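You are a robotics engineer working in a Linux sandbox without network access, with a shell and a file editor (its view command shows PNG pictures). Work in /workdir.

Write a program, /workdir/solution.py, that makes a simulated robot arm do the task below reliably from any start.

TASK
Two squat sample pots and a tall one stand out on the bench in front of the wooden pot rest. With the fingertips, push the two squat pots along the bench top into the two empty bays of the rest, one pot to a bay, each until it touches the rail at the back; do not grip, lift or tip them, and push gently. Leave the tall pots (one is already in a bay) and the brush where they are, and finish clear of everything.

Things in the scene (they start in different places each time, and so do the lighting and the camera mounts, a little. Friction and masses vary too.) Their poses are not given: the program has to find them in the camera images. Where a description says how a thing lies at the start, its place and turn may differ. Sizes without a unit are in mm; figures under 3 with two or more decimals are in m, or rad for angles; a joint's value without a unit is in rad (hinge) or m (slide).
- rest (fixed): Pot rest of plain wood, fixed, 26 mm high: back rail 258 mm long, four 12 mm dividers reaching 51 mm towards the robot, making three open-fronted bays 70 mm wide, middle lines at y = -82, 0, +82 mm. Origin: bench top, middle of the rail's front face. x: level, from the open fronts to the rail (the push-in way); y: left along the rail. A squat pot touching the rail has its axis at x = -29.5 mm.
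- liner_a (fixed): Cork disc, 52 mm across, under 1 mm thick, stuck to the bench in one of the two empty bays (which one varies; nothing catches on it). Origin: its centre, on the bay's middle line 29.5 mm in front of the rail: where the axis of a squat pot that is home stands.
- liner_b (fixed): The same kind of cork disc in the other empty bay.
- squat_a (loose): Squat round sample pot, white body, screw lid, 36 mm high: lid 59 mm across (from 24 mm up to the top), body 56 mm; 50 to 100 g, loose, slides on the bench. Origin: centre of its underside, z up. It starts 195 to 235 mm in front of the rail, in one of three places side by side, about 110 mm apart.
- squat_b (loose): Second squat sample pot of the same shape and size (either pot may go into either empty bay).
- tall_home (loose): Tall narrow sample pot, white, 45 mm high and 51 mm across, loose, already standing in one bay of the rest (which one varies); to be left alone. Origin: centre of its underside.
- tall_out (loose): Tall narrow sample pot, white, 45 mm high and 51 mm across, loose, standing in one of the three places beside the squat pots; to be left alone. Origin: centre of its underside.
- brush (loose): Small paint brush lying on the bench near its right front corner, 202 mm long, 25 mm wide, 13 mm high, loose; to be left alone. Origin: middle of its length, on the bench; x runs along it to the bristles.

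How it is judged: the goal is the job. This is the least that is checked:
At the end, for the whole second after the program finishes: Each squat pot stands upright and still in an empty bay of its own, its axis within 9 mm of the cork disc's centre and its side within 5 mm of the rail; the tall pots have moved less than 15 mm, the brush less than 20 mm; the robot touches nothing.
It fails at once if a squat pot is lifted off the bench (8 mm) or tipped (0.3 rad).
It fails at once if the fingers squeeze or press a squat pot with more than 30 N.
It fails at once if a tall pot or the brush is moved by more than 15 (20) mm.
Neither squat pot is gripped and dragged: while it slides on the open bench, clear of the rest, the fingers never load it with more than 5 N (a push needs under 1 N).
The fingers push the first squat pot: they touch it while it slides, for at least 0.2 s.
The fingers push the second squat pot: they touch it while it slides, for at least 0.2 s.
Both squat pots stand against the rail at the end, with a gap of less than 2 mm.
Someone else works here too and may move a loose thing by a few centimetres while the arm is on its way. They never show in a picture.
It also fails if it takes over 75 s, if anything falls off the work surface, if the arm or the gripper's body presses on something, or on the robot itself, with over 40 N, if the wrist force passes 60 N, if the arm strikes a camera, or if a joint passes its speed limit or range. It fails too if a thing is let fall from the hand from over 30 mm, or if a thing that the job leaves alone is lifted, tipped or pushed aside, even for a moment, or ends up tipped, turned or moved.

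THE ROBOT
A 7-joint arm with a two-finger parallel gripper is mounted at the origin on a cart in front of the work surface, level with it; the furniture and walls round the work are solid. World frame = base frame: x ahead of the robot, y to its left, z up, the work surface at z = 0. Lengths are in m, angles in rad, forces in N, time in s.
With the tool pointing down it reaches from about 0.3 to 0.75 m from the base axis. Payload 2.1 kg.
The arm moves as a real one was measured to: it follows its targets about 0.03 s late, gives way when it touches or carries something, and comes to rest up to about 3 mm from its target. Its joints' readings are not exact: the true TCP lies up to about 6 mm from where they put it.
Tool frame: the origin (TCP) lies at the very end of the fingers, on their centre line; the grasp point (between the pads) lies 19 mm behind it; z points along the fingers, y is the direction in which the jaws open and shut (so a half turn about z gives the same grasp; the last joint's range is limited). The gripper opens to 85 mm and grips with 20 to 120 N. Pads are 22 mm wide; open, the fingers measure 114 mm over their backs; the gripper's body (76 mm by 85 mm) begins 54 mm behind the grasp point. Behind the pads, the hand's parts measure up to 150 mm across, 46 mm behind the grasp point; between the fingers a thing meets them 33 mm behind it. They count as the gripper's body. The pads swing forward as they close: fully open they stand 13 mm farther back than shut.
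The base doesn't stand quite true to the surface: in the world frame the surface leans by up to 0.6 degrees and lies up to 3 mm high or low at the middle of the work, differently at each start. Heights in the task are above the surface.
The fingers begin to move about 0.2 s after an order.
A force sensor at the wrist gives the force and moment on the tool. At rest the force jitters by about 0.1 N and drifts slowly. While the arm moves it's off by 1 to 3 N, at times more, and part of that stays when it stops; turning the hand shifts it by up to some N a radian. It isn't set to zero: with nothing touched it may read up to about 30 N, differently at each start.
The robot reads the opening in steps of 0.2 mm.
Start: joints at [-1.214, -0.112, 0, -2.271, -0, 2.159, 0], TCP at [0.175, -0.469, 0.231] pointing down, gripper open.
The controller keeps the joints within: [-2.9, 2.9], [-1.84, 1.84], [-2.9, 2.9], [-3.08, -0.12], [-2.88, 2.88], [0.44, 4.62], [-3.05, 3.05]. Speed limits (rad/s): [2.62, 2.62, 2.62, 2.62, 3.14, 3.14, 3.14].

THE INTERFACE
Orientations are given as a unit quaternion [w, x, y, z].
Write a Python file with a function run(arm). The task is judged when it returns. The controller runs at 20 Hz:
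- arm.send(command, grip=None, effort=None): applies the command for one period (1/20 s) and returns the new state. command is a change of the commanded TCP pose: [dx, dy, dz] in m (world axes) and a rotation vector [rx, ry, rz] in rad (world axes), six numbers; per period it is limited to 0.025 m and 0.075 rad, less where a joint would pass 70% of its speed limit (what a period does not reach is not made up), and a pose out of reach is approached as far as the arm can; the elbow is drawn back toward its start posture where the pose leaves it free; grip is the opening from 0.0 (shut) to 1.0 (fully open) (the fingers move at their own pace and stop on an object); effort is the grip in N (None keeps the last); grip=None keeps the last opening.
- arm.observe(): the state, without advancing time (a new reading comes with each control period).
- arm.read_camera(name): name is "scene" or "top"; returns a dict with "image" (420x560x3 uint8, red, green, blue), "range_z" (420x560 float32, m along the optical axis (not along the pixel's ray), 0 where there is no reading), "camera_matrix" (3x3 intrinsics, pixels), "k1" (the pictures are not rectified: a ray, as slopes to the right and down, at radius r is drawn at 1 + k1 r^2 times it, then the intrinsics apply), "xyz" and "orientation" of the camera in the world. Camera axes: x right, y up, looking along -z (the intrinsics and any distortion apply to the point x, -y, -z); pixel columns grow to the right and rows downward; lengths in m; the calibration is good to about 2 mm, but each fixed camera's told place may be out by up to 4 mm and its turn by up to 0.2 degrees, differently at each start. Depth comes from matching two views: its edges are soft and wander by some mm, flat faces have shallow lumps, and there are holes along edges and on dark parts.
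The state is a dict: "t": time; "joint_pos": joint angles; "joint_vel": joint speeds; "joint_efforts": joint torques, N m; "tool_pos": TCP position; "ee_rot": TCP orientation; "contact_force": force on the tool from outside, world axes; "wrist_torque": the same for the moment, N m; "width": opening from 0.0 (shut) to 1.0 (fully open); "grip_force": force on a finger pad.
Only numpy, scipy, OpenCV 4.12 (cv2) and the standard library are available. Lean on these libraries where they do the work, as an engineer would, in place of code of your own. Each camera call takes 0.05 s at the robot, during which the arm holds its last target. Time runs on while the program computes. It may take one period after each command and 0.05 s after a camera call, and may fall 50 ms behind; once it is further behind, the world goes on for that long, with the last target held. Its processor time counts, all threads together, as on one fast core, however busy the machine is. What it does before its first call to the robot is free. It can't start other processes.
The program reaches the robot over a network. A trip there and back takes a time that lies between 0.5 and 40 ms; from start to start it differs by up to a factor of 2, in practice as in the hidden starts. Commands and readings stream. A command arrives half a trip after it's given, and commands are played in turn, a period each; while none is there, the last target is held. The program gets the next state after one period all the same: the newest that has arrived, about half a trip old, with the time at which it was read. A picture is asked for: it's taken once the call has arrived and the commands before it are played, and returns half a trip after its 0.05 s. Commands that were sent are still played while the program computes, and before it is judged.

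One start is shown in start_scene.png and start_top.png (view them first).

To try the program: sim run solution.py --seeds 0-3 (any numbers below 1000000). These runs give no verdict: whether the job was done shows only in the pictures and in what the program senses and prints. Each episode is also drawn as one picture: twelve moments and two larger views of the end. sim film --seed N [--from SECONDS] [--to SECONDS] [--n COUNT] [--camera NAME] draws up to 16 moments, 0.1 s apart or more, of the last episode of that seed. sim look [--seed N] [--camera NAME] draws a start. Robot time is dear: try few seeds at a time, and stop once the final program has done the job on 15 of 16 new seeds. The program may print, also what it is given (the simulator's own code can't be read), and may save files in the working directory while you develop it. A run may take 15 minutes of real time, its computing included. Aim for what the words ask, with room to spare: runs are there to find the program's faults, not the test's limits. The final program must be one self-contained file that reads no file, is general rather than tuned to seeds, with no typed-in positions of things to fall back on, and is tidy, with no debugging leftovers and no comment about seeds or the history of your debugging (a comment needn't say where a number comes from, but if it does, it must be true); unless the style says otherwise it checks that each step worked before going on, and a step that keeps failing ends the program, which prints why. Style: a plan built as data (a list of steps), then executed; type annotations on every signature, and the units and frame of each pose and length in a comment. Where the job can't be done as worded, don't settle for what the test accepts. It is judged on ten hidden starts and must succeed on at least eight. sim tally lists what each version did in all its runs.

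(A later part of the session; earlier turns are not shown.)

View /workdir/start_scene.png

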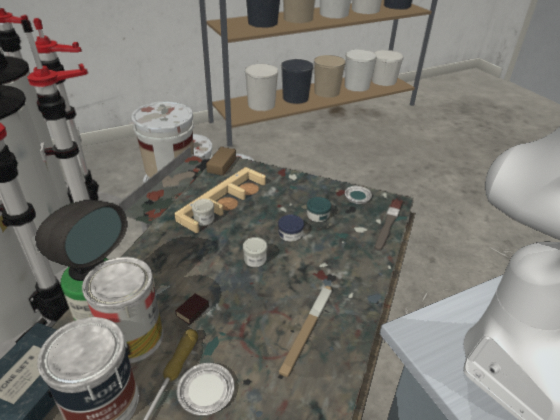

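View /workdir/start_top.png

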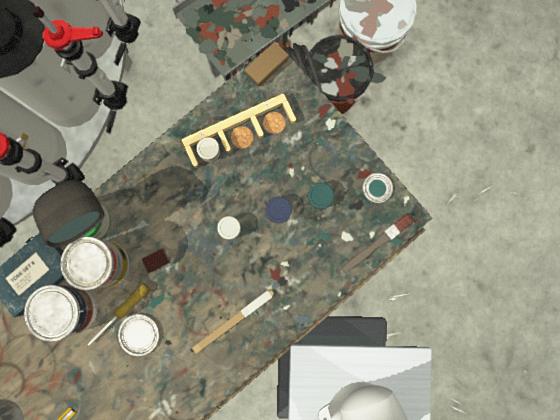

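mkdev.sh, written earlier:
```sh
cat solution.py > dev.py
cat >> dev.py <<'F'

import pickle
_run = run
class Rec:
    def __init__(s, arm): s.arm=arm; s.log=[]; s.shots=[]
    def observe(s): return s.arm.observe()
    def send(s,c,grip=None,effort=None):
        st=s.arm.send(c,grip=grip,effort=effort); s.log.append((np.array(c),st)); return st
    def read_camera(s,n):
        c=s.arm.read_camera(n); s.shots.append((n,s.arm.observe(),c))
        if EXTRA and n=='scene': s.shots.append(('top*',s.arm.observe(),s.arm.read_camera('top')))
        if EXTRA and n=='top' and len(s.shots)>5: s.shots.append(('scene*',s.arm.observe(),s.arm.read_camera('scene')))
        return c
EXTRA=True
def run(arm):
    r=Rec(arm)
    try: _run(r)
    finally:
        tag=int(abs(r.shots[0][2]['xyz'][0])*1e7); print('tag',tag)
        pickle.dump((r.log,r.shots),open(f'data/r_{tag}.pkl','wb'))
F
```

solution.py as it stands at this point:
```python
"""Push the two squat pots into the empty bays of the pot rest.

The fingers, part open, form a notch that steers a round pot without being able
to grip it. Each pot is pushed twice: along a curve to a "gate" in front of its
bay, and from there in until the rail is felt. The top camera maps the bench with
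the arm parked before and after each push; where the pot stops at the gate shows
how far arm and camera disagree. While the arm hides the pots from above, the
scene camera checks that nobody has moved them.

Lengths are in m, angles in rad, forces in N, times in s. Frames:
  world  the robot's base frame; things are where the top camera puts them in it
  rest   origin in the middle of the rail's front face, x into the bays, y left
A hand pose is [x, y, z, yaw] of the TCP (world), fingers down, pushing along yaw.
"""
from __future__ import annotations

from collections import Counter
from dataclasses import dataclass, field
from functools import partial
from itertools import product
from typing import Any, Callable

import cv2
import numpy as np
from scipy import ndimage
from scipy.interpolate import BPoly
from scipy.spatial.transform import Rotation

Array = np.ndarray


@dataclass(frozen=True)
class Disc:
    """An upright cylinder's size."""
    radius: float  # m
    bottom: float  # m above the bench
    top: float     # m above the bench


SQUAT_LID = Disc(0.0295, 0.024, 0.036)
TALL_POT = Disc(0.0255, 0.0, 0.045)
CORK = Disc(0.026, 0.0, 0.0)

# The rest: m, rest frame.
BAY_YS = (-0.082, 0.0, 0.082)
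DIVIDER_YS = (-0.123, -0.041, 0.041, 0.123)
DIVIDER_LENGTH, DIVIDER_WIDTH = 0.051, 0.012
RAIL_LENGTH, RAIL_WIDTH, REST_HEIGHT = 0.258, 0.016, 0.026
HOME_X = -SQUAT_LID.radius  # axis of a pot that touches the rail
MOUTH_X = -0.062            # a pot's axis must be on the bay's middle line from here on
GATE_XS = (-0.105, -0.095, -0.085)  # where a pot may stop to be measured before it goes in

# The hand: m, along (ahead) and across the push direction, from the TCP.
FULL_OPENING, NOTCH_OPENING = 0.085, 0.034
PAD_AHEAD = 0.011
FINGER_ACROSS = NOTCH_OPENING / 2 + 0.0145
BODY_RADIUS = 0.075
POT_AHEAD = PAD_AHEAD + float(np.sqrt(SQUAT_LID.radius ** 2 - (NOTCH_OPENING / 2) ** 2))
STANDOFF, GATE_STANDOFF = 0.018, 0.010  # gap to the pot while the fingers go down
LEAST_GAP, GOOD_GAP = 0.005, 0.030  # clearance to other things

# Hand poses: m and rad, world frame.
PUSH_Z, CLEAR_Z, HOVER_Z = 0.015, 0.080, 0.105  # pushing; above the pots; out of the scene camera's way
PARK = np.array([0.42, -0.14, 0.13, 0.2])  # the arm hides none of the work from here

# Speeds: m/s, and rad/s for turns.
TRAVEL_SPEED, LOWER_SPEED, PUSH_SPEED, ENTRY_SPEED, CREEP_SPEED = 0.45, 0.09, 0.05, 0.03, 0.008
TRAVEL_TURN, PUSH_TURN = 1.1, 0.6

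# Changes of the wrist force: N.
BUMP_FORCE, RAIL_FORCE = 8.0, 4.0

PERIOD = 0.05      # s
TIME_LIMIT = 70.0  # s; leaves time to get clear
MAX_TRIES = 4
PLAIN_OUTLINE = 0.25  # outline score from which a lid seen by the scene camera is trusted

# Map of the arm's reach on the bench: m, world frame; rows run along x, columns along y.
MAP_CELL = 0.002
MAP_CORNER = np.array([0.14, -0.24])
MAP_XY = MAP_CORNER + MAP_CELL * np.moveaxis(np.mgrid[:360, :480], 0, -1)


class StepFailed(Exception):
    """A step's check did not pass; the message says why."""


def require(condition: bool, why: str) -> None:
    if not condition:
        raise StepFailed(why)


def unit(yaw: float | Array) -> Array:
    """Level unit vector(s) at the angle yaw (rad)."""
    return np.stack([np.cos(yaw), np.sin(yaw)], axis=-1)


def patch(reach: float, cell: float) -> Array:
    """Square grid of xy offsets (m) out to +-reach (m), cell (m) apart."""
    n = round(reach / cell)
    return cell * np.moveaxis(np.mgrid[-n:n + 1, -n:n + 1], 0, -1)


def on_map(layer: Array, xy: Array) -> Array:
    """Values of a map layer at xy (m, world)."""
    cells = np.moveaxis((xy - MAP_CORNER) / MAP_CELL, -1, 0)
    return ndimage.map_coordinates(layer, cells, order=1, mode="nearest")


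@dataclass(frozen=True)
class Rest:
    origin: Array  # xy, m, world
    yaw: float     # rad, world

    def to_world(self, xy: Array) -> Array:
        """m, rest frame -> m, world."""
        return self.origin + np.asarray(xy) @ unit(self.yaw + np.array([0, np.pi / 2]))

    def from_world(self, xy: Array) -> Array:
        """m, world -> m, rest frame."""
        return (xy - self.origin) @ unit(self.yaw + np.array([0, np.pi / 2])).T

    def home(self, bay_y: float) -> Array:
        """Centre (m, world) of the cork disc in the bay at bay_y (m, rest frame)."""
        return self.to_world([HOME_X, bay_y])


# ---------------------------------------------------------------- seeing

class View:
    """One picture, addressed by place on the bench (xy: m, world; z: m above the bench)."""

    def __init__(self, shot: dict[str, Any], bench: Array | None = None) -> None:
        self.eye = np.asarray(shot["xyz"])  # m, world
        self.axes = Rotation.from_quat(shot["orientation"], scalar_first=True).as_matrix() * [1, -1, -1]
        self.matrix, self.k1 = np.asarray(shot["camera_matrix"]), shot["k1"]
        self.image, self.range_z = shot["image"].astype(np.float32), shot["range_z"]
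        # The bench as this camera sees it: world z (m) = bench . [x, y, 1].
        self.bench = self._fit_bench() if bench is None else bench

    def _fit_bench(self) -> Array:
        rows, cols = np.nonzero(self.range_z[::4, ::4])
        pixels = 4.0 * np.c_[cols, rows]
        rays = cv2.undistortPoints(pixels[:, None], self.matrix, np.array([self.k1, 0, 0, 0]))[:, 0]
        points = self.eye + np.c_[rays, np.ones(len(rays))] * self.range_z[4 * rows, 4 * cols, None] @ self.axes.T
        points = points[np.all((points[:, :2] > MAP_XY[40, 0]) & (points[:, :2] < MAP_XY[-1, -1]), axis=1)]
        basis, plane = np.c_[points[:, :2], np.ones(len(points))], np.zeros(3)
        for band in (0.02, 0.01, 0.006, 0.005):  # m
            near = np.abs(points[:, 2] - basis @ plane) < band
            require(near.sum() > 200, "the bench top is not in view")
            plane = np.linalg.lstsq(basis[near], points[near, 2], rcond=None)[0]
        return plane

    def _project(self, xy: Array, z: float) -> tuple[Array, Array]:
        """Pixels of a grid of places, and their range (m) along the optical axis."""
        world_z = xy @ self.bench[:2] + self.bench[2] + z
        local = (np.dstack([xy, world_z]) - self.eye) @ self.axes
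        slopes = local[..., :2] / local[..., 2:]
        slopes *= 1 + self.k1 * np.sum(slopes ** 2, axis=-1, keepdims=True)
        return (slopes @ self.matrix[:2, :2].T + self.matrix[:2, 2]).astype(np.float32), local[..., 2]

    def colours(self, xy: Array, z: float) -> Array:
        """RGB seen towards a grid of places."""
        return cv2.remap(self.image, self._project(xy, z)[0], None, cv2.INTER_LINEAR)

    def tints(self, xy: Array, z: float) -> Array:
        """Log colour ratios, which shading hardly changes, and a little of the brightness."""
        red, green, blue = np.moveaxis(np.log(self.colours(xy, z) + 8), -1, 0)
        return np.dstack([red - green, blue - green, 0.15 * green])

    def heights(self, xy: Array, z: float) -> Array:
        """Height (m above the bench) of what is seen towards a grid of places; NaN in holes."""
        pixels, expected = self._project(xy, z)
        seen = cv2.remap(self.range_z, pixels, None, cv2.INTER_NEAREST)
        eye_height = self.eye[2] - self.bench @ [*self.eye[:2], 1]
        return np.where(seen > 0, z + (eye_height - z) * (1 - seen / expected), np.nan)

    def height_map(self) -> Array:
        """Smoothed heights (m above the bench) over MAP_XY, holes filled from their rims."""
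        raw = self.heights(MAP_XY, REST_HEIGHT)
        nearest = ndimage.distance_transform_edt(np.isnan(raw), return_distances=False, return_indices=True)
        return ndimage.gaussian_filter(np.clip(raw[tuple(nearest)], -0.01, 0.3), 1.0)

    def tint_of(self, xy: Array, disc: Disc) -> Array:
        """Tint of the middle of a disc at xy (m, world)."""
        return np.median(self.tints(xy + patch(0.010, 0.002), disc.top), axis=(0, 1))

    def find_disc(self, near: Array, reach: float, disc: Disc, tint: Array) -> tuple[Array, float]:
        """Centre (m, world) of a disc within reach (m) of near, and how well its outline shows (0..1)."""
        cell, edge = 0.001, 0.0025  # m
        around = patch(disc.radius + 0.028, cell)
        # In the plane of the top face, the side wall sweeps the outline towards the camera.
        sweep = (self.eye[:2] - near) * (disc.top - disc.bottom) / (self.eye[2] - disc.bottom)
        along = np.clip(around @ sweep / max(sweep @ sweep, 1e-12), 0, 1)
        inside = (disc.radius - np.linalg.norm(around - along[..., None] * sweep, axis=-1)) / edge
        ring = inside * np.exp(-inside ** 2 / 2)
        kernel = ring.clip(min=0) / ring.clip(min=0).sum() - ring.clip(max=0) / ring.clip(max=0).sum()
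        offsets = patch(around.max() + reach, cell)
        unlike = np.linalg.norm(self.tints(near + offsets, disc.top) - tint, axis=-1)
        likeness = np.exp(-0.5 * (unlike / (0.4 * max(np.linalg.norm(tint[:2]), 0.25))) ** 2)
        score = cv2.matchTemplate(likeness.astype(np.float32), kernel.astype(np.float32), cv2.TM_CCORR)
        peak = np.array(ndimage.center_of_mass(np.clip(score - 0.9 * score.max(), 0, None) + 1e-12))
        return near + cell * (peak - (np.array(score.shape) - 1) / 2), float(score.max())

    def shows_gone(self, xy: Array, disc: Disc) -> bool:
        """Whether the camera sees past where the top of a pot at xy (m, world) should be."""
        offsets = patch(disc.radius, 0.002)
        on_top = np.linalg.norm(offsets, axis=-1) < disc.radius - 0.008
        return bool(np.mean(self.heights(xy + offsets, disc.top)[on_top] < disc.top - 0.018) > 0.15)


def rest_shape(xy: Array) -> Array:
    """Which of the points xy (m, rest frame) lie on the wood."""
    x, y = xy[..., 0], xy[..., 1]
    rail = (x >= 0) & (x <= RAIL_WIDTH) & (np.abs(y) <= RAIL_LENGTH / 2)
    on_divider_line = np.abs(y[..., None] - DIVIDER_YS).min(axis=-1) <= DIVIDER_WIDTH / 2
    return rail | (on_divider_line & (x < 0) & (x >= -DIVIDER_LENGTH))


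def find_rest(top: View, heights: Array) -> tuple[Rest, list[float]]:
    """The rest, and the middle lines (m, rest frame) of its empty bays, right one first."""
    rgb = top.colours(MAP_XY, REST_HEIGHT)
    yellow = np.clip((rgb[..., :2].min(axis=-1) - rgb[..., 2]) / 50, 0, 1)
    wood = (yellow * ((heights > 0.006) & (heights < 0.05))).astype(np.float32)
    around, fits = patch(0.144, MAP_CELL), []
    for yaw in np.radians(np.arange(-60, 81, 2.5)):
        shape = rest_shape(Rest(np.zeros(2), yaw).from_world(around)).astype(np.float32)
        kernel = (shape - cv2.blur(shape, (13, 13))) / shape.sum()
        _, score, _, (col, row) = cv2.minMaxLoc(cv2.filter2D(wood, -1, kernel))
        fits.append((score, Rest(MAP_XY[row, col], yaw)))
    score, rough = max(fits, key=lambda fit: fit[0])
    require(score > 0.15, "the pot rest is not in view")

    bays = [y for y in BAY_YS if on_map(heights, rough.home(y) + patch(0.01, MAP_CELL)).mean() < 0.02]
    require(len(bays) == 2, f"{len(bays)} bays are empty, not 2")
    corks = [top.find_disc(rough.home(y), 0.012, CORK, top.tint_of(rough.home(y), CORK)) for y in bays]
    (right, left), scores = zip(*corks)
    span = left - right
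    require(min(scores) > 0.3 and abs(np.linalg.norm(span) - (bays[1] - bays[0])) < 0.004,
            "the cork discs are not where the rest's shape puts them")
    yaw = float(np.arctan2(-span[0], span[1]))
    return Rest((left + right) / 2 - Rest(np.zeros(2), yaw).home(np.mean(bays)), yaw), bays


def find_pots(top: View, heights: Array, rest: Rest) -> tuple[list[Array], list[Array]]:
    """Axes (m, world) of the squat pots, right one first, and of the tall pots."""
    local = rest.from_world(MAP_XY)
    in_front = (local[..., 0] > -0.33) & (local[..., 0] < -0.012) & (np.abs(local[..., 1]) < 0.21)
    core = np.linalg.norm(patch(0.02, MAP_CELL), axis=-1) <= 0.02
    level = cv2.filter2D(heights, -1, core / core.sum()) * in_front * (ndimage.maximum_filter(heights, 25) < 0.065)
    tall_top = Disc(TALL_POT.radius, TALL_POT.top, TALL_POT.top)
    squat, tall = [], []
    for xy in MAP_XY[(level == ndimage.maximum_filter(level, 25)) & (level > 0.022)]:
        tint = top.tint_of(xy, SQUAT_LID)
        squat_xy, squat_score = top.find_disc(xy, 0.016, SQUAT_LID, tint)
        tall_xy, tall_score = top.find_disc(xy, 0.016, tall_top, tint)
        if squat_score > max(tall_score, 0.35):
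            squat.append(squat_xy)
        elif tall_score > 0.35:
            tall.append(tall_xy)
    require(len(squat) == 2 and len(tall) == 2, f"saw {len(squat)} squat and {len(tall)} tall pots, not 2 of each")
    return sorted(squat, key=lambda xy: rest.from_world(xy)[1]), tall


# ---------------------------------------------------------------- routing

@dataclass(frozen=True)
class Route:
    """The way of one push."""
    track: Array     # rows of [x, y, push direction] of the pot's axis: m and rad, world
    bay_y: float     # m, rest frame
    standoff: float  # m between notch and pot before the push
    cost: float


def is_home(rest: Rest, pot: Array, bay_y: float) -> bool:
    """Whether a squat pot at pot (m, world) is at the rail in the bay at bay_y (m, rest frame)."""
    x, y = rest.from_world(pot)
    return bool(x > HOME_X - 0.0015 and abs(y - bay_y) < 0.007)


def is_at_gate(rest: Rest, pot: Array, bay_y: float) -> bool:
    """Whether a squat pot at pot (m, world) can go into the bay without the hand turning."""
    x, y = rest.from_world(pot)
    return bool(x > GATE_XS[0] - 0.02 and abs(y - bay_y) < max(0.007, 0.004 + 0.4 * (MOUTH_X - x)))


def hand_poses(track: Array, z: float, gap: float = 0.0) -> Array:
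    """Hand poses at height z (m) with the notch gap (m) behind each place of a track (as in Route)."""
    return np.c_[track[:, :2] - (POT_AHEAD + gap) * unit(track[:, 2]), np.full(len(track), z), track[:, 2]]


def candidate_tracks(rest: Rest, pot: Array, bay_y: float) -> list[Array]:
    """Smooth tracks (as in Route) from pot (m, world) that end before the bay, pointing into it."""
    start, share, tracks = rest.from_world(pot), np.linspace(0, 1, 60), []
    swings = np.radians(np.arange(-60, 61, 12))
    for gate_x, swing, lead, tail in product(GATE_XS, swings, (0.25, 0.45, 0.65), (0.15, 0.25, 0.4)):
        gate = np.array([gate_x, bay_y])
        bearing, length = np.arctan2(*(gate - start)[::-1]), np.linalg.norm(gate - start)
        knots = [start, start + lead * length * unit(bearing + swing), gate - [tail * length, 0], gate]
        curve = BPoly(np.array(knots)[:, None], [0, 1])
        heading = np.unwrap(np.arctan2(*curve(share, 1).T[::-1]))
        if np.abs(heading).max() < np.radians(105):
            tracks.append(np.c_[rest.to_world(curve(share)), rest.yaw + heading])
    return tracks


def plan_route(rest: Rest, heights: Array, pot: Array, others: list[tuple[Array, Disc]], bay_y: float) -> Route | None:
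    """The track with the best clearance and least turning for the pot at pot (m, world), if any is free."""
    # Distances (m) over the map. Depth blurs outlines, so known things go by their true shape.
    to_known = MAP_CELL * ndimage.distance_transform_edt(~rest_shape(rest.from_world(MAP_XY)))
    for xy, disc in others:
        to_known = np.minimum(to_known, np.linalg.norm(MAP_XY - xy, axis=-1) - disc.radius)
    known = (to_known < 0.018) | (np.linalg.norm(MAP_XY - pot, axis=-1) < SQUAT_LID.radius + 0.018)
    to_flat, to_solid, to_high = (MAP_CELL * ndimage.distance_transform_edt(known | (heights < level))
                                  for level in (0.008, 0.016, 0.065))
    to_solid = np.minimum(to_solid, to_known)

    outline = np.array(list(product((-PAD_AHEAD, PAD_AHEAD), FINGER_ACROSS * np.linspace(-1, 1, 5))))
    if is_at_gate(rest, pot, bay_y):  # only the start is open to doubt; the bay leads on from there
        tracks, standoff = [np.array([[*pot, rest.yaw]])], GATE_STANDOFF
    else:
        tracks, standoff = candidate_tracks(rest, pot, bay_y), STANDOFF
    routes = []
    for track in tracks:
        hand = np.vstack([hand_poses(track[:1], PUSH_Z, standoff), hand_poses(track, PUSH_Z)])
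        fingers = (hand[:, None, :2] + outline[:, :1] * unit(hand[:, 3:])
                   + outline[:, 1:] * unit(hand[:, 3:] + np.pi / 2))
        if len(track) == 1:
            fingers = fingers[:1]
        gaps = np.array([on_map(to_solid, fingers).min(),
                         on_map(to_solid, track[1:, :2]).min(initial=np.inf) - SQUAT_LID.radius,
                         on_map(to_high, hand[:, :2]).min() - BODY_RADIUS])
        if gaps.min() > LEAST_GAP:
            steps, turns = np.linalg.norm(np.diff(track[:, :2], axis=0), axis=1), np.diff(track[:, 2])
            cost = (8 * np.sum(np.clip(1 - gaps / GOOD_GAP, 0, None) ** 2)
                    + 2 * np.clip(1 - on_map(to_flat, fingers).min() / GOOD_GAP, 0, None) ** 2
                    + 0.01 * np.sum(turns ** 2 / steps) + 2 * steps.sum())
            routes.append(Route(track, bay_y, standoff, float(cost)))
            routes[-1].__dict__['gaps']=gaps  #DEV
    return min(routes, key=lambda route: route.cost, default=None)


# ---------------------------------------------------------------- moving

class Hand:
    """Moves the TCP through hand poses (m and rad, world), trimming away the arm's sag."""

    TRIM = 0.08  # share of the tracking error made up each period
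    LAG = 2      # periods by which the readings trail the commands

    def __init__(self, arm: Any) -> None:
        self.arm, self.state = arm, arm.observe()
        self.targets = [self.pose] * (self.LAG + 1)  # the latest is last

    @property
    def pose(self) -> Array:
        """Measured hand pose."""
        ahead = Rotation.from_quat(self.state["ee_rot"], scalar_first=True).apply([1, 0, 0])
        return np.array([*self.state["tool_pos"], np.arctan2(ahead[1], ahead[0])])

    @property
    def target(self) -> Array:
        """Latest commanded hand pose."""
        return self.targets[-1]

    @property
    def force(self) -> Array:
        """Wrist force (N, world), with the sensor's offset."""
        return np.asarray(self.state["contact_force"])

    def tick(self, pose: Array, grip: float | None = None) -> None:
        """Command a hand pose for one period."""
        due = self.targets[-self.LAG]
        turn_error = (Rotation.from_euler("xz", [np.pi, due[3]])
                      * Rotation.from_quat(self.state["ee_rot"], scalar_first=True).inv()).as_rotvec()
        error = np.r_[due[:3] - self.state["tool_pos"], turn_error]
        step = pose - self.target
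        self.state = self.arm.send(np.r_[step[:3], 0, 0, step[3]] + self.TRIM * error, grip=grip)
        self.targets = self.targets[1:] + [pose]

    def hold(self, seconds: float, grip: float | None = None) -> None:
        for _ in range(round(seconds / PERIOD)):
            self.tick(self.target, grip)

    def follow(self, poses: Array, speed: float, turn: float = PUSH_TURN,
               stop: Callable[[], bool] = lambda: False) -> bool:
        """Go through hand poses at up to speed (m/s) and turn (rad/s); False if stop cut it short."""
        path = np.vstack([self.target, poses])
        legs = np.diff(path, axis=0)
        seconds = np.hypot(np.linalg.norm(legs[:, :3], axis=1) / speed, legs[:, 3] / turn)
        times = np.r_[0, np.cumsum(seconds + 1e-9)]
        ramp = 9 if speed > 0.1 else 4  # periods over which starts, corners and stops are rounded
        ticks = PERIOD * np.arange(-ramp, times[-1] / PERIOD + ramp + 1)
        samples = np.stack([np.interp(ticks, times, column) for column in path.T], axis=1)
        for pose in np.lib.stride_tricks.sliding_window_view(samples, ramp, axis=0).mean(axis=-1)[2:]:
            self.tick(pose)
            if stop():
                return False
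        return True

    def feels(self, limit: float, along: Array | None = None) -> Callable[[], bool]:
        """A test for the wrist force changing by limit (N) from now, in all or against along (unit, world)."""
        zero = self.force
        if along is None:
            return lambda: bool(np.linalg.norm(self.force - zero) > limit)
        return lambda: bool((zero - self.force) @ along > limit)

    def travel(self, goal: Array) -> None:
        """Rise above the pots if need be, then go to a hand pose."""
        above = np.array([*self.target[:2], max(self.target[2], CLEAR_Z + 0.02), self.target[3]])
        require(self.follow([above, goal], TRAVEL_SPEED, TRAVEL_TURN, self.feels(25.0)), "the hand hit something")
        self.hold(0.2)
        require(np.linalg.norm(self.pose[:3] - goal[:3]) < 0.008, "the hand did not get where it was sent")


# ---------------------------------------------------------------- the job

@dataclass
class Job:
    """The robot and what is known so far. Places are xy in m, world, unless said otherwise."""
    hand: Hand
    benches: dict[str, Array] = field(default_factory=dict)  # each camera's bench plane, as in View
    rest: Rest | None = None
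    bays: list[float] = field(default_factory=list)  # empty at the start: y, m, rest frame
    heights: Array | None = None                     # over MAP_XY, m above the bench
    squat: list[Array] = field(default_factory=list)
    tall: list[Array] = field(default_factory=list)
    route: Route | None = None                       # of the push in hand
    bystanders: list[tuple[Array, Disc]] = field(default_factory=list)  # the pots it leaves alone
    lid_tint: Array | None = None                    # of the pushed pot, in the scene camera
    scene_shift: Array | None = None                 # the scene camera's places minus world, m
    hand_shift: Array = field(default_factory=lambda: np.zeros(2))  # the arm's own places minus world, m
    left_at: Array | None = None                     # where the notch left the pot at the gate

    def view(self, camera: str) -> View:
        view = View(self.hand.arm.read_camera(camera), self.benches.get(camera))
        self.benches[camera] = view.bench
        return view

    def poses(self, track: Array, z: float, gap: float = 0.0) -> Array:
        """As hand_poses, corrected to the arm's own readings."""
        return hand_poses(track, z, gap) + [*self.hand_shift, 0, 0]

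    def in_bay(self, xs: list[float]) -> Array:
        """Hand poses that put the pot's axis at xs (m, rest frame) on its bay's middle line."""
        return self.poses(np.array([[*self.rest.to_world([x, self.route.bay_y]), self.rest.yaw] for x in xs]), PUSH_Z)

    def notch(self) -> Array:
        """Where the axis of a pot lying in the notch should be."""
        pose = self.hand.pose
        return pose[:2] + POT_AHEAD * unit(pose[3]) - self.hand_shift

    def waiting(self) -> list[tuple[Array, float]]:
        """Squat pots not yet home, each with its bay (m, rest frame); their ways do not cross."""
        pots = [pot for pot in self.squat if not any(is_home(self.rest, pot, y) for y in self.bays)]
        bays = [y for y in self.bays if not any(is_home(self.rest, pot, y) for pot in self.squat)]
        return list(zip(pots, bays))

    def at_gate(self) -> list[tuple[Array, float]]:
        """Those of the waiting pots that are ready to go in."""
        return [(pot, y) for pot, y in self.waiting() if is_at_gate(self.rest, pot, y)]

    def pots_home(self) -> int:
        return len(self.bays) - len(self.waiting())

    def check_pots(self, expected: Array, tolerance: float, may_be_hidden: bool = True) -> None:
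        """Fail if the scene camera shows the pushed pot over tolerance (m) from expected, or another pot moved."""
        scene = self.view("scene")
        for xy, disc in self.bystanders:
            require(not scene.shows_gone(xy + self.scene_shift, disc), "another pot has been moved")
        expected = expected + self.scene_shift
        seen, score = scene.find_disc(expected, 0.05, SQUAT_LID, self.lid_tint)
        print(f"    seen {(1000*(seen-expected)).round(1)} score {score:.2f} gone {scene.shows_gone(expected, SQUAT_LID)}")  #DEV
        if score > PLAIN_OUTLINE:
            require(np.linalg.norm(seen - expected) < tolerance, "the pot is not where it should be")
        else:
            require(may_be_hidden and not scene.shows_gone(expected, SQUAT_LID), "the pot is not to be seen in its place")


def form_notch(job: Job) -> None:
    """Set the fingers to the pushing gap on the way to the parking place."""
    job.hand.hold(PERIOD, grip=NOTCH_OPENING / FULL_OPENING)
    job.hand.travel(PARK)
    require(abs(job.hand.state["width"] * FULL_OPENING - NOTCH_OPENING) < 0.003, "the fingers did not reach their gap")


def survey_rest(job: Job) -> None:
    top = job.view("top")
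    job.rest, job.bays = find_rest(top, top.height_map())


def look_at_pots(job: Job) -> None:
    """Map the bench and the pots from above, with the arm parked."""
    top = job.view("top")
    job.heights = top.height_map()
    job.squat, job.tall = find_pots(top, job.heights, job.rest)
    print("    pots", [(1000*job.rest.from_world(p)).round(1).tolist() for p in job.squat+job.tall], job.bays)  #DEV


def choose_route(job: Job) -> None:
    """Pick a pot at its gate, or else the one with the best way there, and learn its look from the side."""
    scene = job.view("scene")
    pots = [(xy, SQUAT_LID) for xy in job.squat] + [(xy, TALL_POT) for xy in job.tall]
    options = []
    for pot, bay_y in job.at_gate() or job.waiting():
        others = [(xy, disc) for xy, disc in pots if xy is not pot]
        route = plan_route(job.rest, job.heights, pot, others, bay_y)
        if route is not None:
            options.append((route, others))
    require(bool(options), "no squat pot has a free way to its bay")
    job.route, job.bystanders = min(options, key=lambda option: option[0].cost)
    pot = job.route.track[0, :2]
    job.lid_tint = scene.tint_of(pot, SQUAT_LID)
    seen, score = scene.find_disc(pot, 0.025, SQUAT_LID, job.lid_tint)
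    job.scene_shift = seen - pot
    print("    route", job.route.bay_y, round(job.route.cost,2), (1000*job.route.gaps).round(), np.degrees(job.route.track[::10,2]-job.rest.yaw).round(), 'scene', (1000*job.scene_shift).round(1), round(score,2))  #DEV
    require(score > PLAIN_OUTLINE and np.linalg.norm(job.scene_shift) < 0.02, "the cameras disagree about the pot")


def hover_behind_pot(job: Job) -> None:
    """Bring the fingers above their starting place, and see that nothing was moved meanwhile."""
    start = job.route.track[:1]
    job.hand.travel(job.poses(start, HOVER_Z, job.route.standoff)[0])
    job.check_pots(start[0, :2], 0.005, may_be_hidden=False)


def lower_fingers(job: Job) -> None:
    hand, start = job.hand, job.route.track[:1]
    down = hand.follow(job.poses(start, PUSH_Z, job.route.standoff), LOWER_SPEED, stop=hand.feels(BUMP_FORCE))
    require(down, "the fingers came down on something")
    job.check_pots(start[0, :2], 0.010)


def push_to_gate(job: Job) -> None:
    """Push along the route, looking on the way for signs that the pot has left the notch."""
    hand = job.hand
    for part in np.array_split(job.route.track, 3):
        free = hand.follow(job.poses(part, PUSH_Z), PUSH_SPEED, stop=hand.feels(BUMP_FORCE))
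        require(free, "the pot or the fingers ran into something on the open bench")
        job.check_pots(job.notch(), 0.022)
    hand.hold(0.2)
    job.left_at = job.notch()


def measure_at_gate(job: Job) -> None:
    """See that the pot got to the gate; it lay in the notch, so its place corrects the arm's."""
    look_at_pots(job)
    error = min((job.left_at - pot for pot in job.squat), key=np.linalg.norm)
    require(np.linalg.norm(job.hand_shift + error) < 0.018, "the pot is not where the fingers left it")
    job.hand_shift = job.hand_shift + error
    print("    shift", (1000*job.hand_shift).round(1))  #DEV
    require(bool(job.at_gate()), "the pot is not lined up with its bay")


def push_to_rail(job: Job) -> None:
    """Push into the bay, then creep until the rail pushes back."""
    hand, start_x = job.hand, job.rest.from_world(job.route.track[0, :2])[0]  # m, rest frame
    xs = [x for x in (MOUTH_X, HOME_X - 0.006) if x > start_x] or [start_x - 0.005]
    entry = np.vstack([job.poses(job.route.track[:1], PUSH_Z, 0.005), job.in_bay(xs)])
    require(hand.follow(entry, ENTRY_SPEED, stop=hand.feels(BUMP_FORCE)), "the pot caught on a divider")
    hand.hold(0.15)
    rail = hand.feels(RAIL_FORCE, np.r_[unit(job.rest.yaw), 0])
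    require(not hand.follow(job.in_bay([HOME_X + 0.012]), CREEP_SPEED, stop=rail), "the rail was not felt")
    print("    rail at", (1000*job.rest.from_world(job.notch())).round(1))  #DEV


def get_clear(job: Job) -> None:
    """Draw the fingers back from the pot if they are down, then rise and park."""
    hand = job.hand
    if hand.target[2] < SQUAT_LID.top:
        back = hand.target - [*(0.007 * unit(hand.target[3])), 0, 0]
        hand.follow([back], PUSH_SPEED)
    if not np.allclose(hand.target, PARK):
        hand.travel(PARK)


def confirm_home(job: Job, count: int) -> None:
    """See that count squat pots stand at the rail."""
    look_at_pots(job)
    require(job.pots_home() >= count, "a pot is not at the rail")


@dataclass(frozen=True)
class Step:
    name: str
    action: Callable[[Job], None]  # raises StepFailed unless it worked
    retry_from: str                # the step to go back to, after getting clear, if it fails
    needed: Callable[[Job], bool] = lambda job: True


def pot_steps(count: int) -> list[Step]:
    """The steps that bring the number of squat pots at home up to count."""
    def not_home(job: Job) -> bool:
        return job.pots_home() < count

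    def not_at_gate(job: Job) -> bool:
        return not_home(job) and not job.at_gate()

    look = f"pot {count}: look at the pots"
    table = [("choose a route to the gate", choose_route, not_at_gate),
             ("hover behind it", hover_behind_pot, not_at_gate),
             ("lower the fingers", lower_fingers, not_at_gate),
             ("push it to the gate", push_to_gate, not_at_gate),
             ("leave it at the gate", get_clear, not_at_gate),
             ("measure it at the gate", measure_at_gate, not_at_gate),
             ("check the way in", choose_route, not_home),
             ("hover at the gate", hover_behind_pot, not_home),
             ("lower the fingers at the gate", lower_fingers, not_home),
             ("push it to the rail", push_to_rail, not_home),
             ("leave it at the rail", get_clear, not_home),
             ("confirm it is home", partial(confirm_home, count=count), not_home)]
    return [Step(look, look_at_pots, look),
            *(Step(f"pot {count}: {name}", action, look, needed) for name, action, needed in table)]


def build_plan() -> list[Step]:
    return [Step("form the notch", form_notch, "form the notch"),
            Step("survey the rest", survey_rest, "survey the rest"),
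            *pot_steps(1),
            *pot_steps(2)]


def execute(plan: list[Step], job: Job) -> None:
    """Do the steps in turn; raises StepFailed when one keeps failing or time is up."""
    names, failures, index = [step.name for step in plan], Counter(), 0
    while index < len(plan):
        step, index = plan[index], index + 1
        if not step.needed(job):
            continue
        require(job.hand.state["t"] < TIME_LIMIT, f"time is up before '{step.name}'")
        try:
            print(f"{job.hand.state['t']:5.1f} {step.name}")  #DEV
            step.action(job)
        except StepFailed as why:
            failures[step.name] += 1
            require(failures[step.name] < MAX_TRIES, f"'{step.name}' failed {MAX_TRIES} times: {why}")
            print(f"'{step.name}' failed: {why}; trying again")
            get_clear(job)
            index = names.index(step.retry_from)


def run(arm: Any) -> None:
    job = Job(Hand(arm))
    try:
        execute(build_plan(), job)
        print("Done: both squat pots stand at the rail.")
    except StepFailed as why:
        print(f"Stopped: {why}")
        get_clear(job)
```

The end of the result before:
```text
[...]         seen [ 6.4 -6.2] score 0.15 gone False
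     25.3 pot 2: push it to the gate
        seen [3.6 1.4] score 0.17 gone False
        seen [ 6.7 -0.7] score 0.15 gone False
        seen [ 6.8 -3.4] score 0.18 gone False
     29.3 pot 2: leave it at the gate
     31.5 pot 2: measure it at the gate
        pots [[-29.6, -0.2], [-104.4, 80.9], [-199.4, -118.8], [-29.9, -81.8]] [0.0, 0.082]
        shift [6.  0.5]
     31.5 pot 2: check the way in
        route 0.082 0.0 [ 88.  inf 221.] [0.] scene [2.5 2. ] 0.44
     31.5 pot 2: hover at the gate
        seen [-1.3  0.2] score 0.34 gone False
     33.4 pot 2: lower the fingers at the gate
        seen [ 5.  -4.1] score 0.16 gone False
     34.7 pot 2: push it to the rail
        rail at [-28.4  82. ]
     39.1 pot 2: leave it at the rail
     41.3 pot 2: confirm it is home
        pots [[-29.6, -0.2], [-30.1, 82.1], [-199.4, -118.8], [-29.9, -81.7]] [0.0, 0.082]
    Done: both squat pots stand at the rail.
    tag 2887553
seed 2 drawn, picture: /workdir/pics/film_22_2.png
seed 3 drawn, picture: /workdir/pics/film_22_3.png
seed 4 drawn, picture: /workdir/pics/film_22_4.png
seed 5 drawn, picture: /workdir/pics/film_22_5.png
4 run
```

```bash
cd /workdir; cat > tr.py <<'E'
import pickle,sys,numpy as np,cv2
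from scipy.spatial.transform import Rotation as R
def plot(ax,t,Y,lo,hi,name):
    h,w=ax.shape[:2]
    for v in np.linspace(lo,hi,9): 
        y=int((hi-v)/(hi-lo)*(h-1));cv2.line(ax,(0,y),(w,y),(220,220,220));cv2.putText(ax,f'{v:g}',(0,y),0,.35,(0,0,0))
    for s in range(0,int(t[-1]),5): cv2.line(ax,(int(s/t[-1]*w),0),(int(s/t[-1]*w),h),(220,220,220))
    for y,c in zip(Y.T,[(0,0,255),(0,160,0),(255,0,0)]):
        cv2.polylines(ax,[np.c_[t/t[-1]*w,(hi-y)/(hi-lo)*h].astype(np.int32)],False,c)
    cv2.putText(ax,name,(40,15),0,.5,(0,0,0))
ims=[]
for tag in sys.argv[1:]:
    log,shots=pickle.load(open(f'data/r_{tag}.pkl','rb'))
    t=np.array([s['t'] for c,s in log]);F=np.array([s['contact_force'] for c,s in log]);P=np.array([s['tool_pos'] for c,s in log])
    a=np.full((260,1700,3),255,np.uint8);plot(a,t,F-F[50],-8,8,'F '+tag);b=np.full((260,1700,3),255,np.uint8);plot(b,t,P[:,2:]*1000,0,40,'z');ims+=[a,b]
cv2.imwrite('pics/tr.png',np.vstack(ims))
E
python3 tr.py 2994684 3225543;  sim film --seed 3 --from 26 --to 34 --n 9
```

View /workdir/pics/tr.png

View /workdir/pics/film_22_3.png

```text
picture: /workdir/pics/part_2_3.png
```

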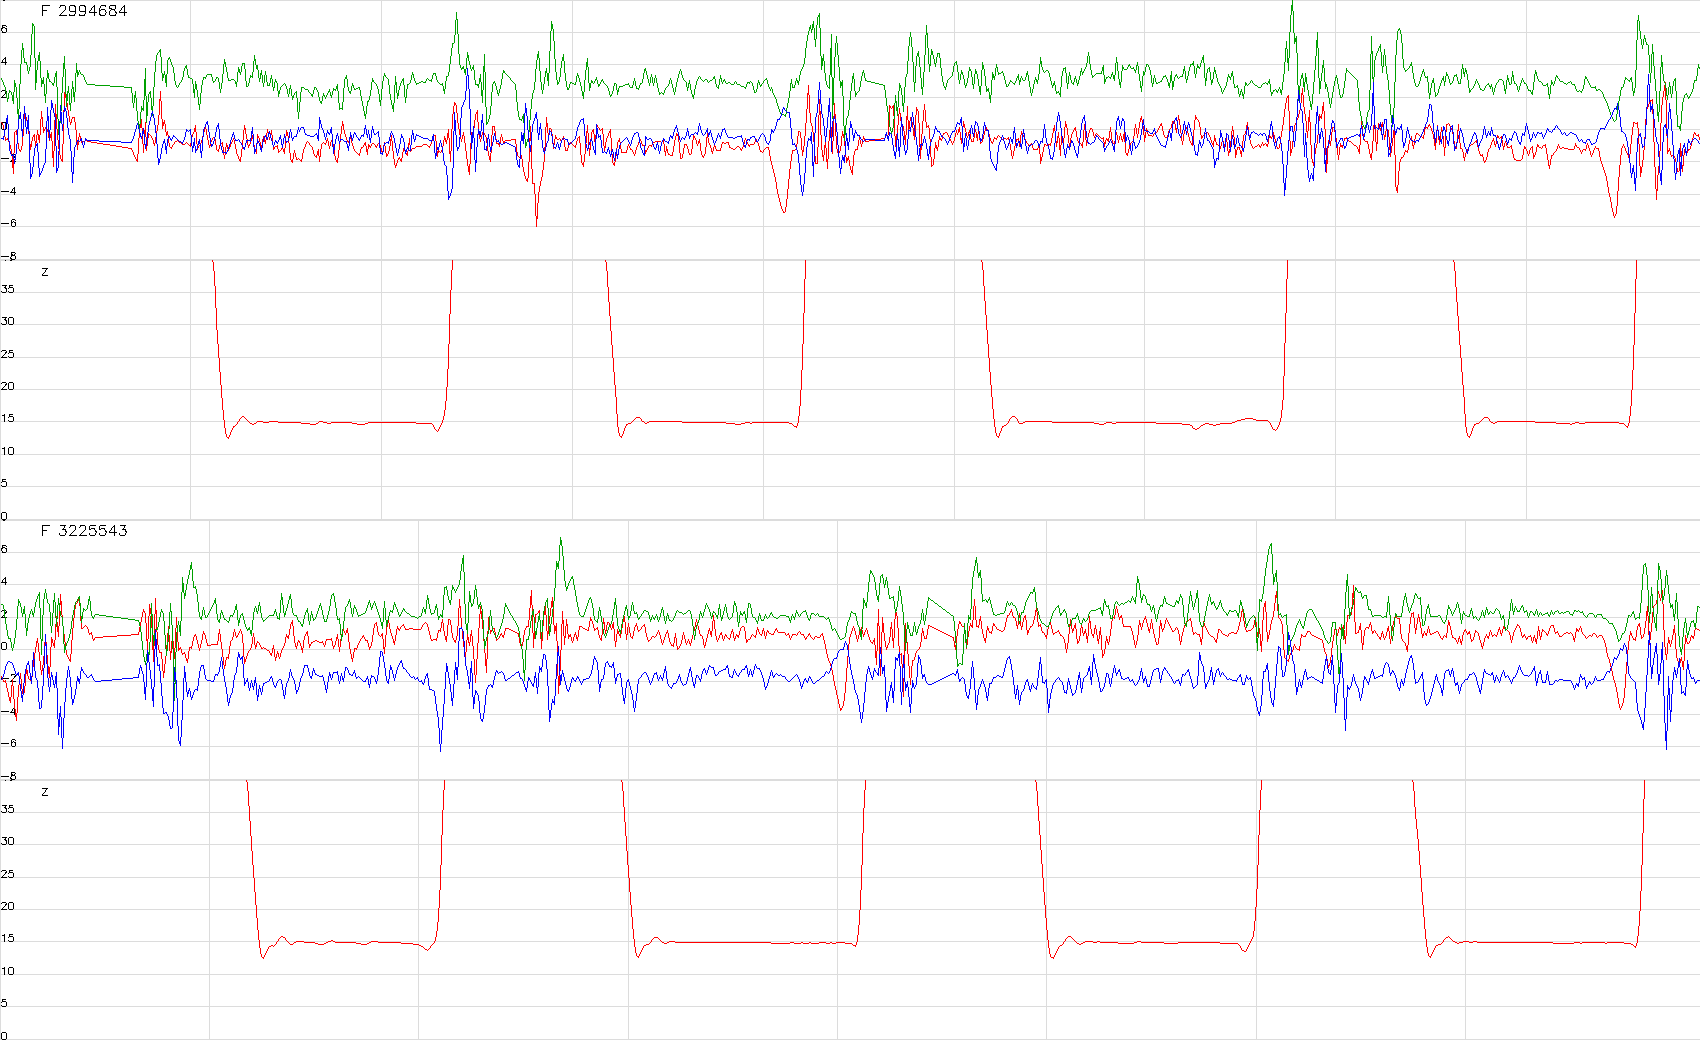

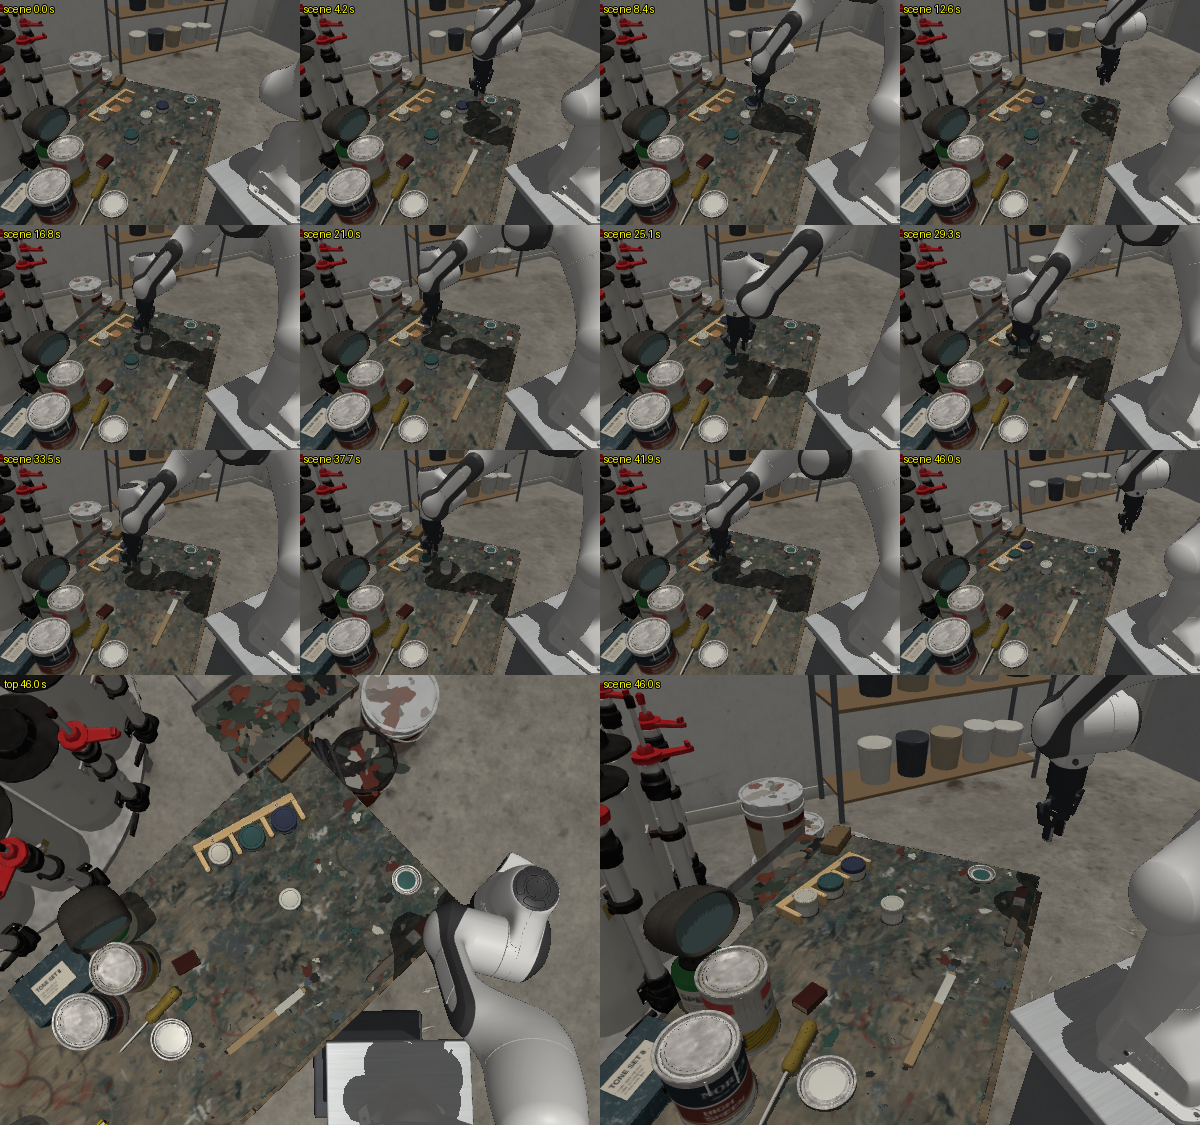

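```bash
cd /workdir; cat > lag.py <<'E'
import pickle,glob,numpy as np
for f in glob.glob('data/r_*.pkl'):
    log,shots=pickle.load(open(f,'rb'))
    C=np.array([c[:3] for c,s in log]);P=np.array([s['tool_pos'] for c,s in log]);V=np.diff(P,axis=0,prepend=P[:1])
    A=np.stack([np.roll(C,k,0)[8:].ravel() for k in range(6)],1)
    w=np.linalg.lstsq(A,V[8:].ravel(),rcond=None)[0];print(w.round(2),(w*np.arange(6)).sum()/w.sum())
    E=P-np.cumsum(C,0);sl=np.linalg.norm(C,axis=1)<3e-4;print('  offset range mm',np.ptp(E[sl],axis=0).round(4)*1000)
E
python3 lag.py
```

```text
[ 0.15  0.2   0.53  0.35  0.24 -0.48] 0.8836739072701582
  offset range mm [2.8 4.  2.6]
[ 0.13  0.14  0.51  0.37  0.4  -0.57] 1.0597711451907874
  offset range mm [3.2 4.  2.8]
[ 0.15  0.19  0.52  0.37  0.26 -0.5 ] 0.888509184858929
  offset range mm [3.  4.1 2.8]
[ 0.15  0.19  0.52  0.36  0.29 -0.52] 0.8845168368984294
  offset range mm [3.  4.  2.7]
```

```bash
cd /workdir; python3 - <<'E'
s=open('solution.py').read()
s=s.replace("ramp = 9 if speed > 0.1 else 4","ramp = 9 if speed > PUSH_SPEED else 5")
s=s.replace("PARK = np.array([0.42, -0.14, 0.13, 0.2])","PARK = np.array([0.40, -0.22, 0.13, 0.1])")
s=s.replace("start[0, :2], 0.005, may","start[0, :2], 0.008, may").replace("job.check_pots(start[0, :2], 0.010)","job.check_pots(start[0, :2], 0.014)")
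s=s.replace("TIME_LIMIT = 70.0  # s; leaves time to get clear","TIME_LIMIT = 67.0  # s; no step starts later, which leaves time to get clear")
open('solution.py','w').write(s)
E
sh mkdev.sh; sim run dev.py --seeds 6-11 > o.txt; grep -E "^seed|peaks|pots \[|failed|Done|Stopp|shift|route [-0]|tag" o.txt | uniq
```

```text
seed 6: ran (54.15 s, 1.55 s of it while the program computed)
  peaks (forces smoothed over 0.04 s; joint_speed as a share of its limit): {'wrist_N': 5.43, 'joint_speed': 0.46}
        pots [[-213.6, -122.5], [-226.6, 121.7], [-230.5, -7.1], [-29.7, 82.0]] [-0.082, 0.0]
        route -0.082 0.27 [ 47.  36. 106.] [32. 29. 25. 20. 14.  7.] scene [-2.5  5.7] 0.46
        pots [[-107.1, -81.0], [-226.5, 121.8], [-230.4, -7.1], [-29.7, 82.0]] [-0.082, 0.0]
        shift [2.8 0.2]
        route -0.082 0.0 [ 54.  inf 227.] [0.] scene [-2.4  5.4] 0.46
        pots [[-29.4, -82.2], [-226.5, 121.8], [-230.4, -7.1], [-29.7, 81.9]] [-0.082, 0.0]
        pots [[-29.4, -82.2], [-226.6, 121.8], [-230.5, -7.2], [-29.7, 82.0]] [-0.082, 0.0]
        route 0.0 0.62 [ 29.  35. 154.] [-45. -48. -50. -50. -44. -27.] scene [1.2 3.1] 0.51
    'pot 2: push it to the gate' failed: the pot is not where it should be; trying again
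        pots [[-29.4, -82.2], [-167.7, 55.2], [-230.5, -7.1], [-29.8, 81.9]] [-0.082, 0.0]
        route 0.0 0.45 [ 28.  27. 192.] [-49. -48. -45. -38. -25. -10.] scene [-1.5  3.8] 0.46
        pots [[-29.4, -82.2], [-94.7, -1.5], [-230.4, -7.1], [-29.7, 82.0]] [-0.082, 0.0]
        shift [2.4 1.3]
        route 0.0 0.0 [ 54.  inf 282.] [0.] scene [-3.5  2.4] 0.45
        pots [[-29.5, -82.1], [-29.3, 0.7], [-230.5, -7.1], [-29.8, 82.0]] [-0.082, 0.0]
    Done: both squat pots stand at the rail.
    tag 3068918
seed 7: ran (26.32 s, 0.93 s of it while the program computed)
  peaks (forces smoothed over 0.04 s; joint_speed as a share of its limit): {'wrist_N': 2.52, 'joint_speed': 0.29}
        pots [[-216.3, -102.3], [-210.6, 124.7], [-211.5, -11.6], [-30.6, 82.4]] [-0.082, 0.0]
        route -0.082 0.24 [ 31.  33. 110.] [10. 12. 13. 12. 10.  6.] scene [-7.7  2.7] 0.45
        pots [[-105.5, -79.6], [-210.6, 124.6], [-211.5, -11.5], [-30.6, 82.3]] [-0.082, 0.0]
        shift [ 2.1 -1.9]
        route -0.082 0.0 [ 36.  inf 205.] [0.] scene [-6.8  0.7] 0.42
    'pot 1: hover at the gate' failed: the pot is not to be seen in its place; trying again
        pots [[-105.4, -79.6], [-210.6, 124.6], [-211.4, -11.5], [-30.6, 82.4]] [-0.082, 0.0]
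        route -0.082 0.0 [ 36.  inf 203.] [0.] scene [-5.8  0.1] 0.42
    'pot 1: hover at the gate' failed: the pot is not to be seen in its place; trying again
        pots [[-105.4, -79.6], [-210.6, 124.6], [-211.5, -11.5], [-30.6, 82.3]] [-0.082, 0.0]
        route -0.082 0.0 [ 36.  inf 207.] [0.] scene [-7.7  1.3] 0.42
    'pot 1: hover at the gate' failed: the pot is not to be seen in its place; trying again
        pots [[-105.4, -79.6], [-210.6, 124.7], [-211.5, -11.6], [-30.6, 82.4]] [-0.082, 0.0]
        route -0.082 0.0 [ 36.  inf 202.] [0.] scene [-6.9  0.7] 0.42
    Stopped: 'pot 1: hover at the gate' failed 4 times: the pot is not to be seen in its place
    tag 3085067
seed 8: ran (49.35 s, 1.4 s of it while the program computed)
  peaks (forces smoothed over 0.04 s; joint_speed as a share of its limit): {'wrist_N': 5.18, 'joint_speed': 0.52}
        pots [[-229.3, -2.8], [-211.2, 116.1], [-228.3, -114.4], [-29.8, 82.5]] [-0.082, 0.0]
        route -0.082 0.45 [ 33.  35. 256.] [-33. -35. -36. -36. -32. -20.] scene [0.5 3.1] 0.47
        pots [[-108.5, -81.1], [-211.2, 116.1], [-228.4, -114.3], [-29.7, 82.5]] [-0.082, 0.0]
        shift [4.  0.8]
        route -0.082 0.0 [ 38.  inf 283.] [0.] scene [5.6 0.8] 0.42
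        pots [[-29.4, -82.0], [-211.2, 116.1], [-228.4, -114.3], [-29.7, 82.5]] [-0.082, 0.0]
        pots [[-29.4, -82.0], [-211.2, 116.1], [-228.4, -114.4], [-29.8, 82.5]] [-0.082, 0.0]
        route 0.0 0.46 [ 78.  35. 120.] [-72. -68. -63. -54. -41. -22.] scene [3.1 1.5] 0.53
        pots [[-29.4, -82.1], [-104.8, -0.1], [-228.3, -114.4], [-29.8, 82.5]] [-0.082, 0.0]
        shift [4.5 0.6]
        route 0.0 0.0 [ 81.  inf 236.] [0.] scene [2.3 1.6] 0.5
        pots [[-29.4, -81.9], [-29.3, -0.3], [-228.3, -114.3], [-29.8, 82.5]] [-0.082, 0.0]
    Done: both squat pots stand at the rail.
    tag 2921258
seed 9: ran (46.35 s, 1.31 s of it while the program computed)
  peaks (forces smoothed over 0.04 s; joint_speed as a share of its limit): {'wrist_N': 4.9, 'joint_speed': 0.43}
        pots [[-203.4, 11.7], [-206.5, 107.6], [-198.2, -107.1], [-29.5, -82.2]] [0.0, 0.082]
        route 0.0 0.2 [ 33.  36. 252.] [ -7.  -9. -10.  -9.  -7.  -4.] scene [-11.4   3.2] 0.47
        pots [[-102.3, 0.1], [-206.6, 107.6], [-198.1, -107.1], [-29.5, -82.2]] [0.0, 0.082]
        shift [-1.6 -1.3]
        route 0.0 0.0 [ 60.  inf 247.] [0.] scene [-6.3  0.5] 0.49
        pots [[-28.8, 0.2], [-206.6, 107.6], [-198.1, -107.0], [-29.6, -82.2]] [0.0, 0.082]
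        pots [[-28.9, 0.2], [-206.5, 107.6], [-198.1, -107.0], [-29.6, -82.2]] [0.0, 0.082]
        route 0.082 0.33 [ 79.  36. 164.] [-50. -33. -17.  -5.   1.   3.] scene [-10.9   3.3] 0.51
        pots [[-28.9, 0.2], [-104.9, 81.9], [-198.2, -107.1], [-29.6, -82.1]] [0.0, 0.082]
        shift [-1.2 -1.1]
        route 0.082 0.0 [ 89.  inf 171.] [0.] scene [-11.    2.3] 0.51
        pots [[-28.9, 0.2], [-29.1, 81.5], [-198.2, -107.0], [-29.6, -82.1]] [0.0, 0.082]
    Done: both squat pots stand at the rail.
    tag 2939750
seed 10: ran (50.76 s, 1.31 s of it while the program computed)
  peaks (forces smoothed over 0.04 s; joint_speed as a share of its limit): {'wrist_N': 5.45, 'joint_speed': 0.51}
        pots [[-223.1, 11.6], [-229.7, 123.3], [-225.0, -110.8], [-29.6, 82.0]] [-0.082, 0.0]
        route -0.082 0.88 [ 32.  28. 210.] [ -0. -28. -50. -57. -51. -28.] scene [-1.1 -0.6] 0.55
        pots [[-95.6, -79.8], [-229.8, 123.3], [-225.1, -110.8], [-29.5, 82.0]] [-0.082, 0.0]
        shift [ 2.1 -2.1]
        route -0.082 1.77 [ 48.  inf 304.] [0.] scene [-5.  -0.2] 0.45
        pots [[-29.2, -82.1], [-229.7, 123.3], [-225.0, -110.8], [-29.6, 82.0]] [-0.082, 0.0]
        pots [[-29.1, -82.1], [-229.7, 123.2], [-225.1, -110.8], [-29.6, 82.0]] [-0.082, 0.0]
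        route 0.0 0.51 [77. 36. 87.] [-45. -58. -60. -55. -44. -23.] scene [-0.5 -1.1] 0.54
        pots [[-29.1, -82.1], [-104.3, -0.3], [-225.0, -110.9], [-29.6, 82.0]] [-0.082, 0.0]
        shift [ 2.4 -2.2]
        route 0.0 0.0 [ 77.  inf 232.] [0.] scene [-4.1 -1.8] 0.45
        pots [[-29.2, -82.1], [-29.2, 0.1], [-225.1, -110.8], [-29.6, 82.0]] [-0.082, 0.0]
    Done: both squat pots stand at the rail.
    tag 3102587
seed 11: ran (45.48 s, 1.25 s of it while the program computed)
  peaks (forces smoothed over 0.04 s; joint_speed as a share of its limit): {'wrist_N': 4.9, 'joint_speed': 0.53}
        pots [[-226.0, -104.5], [-202.0, 114.5], [-212.7, 0.7], [-29.7, 0.3]] [-0.082, 0.082]
        route 0.082 0.24 [ 44.  35. 145.] [-31. -27. -23. -18. -12.  -6.] scene [2.7 0.4] 0.52
        pots [[-226.0, -104.5], [-113.7, 83.5], [-212.7, 0.7], [-29.7, 0.3]] [-0.082, 0.082]
        shift [9.3 1. ]
        route 0.082 0.0 [ 41.  inf 203.] [0.] scene [2.6 0.5] 0.48
        pots [[-226.0, -104.6], [-28.9, 82.6], [-212.8, 0.7], [-29.7, 0.3]] [-0.082, 0.082]
        pots [[-226.1, -104.5], [-28.9, 82.6], [-212.7, 0.7], [-29.7, 0.3]] [-0.082, 0.082]
        route -0.082 0.26 [ 42.  36. 163.] [11. 12. 13. 12. 10.  6.] scene [3.1 0.8] 0.47
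        pots [[-104.2, -80.7], [-29.0, 82.7], [-212.8, 0.7], [-29.7, 0.3]] [-0.082, 0.082]
        shift [ 9.5 -0.2]
        route -0.082 0.0 [ 47.  inf 254.] [0.] scene [0.7 0.8] 0.41
        pots [[-29.6, -81.9], [-29.0, 82.7], [-212.7, 0.7], [-29.7, 0.3]] [-0.082, 0.082]
    Done: both squat pots stand at the rail.
    tag 2853282
seed 6 drawn, picture: /workdir/pics/film_28_6.png
seed 7 drawn, picture: /workdir/pics/film_28_7.png
seed 8 drawn, picture: /workdir/pics/film_28_8.png
seed 9 drawn, picture: /workdir/pics/film_28_9.png
seed 10 drawn, picture: /workdir/pics/film_28_10.png
seed 11 drawn, picture: /workdir/pics/film_28_11.png
```

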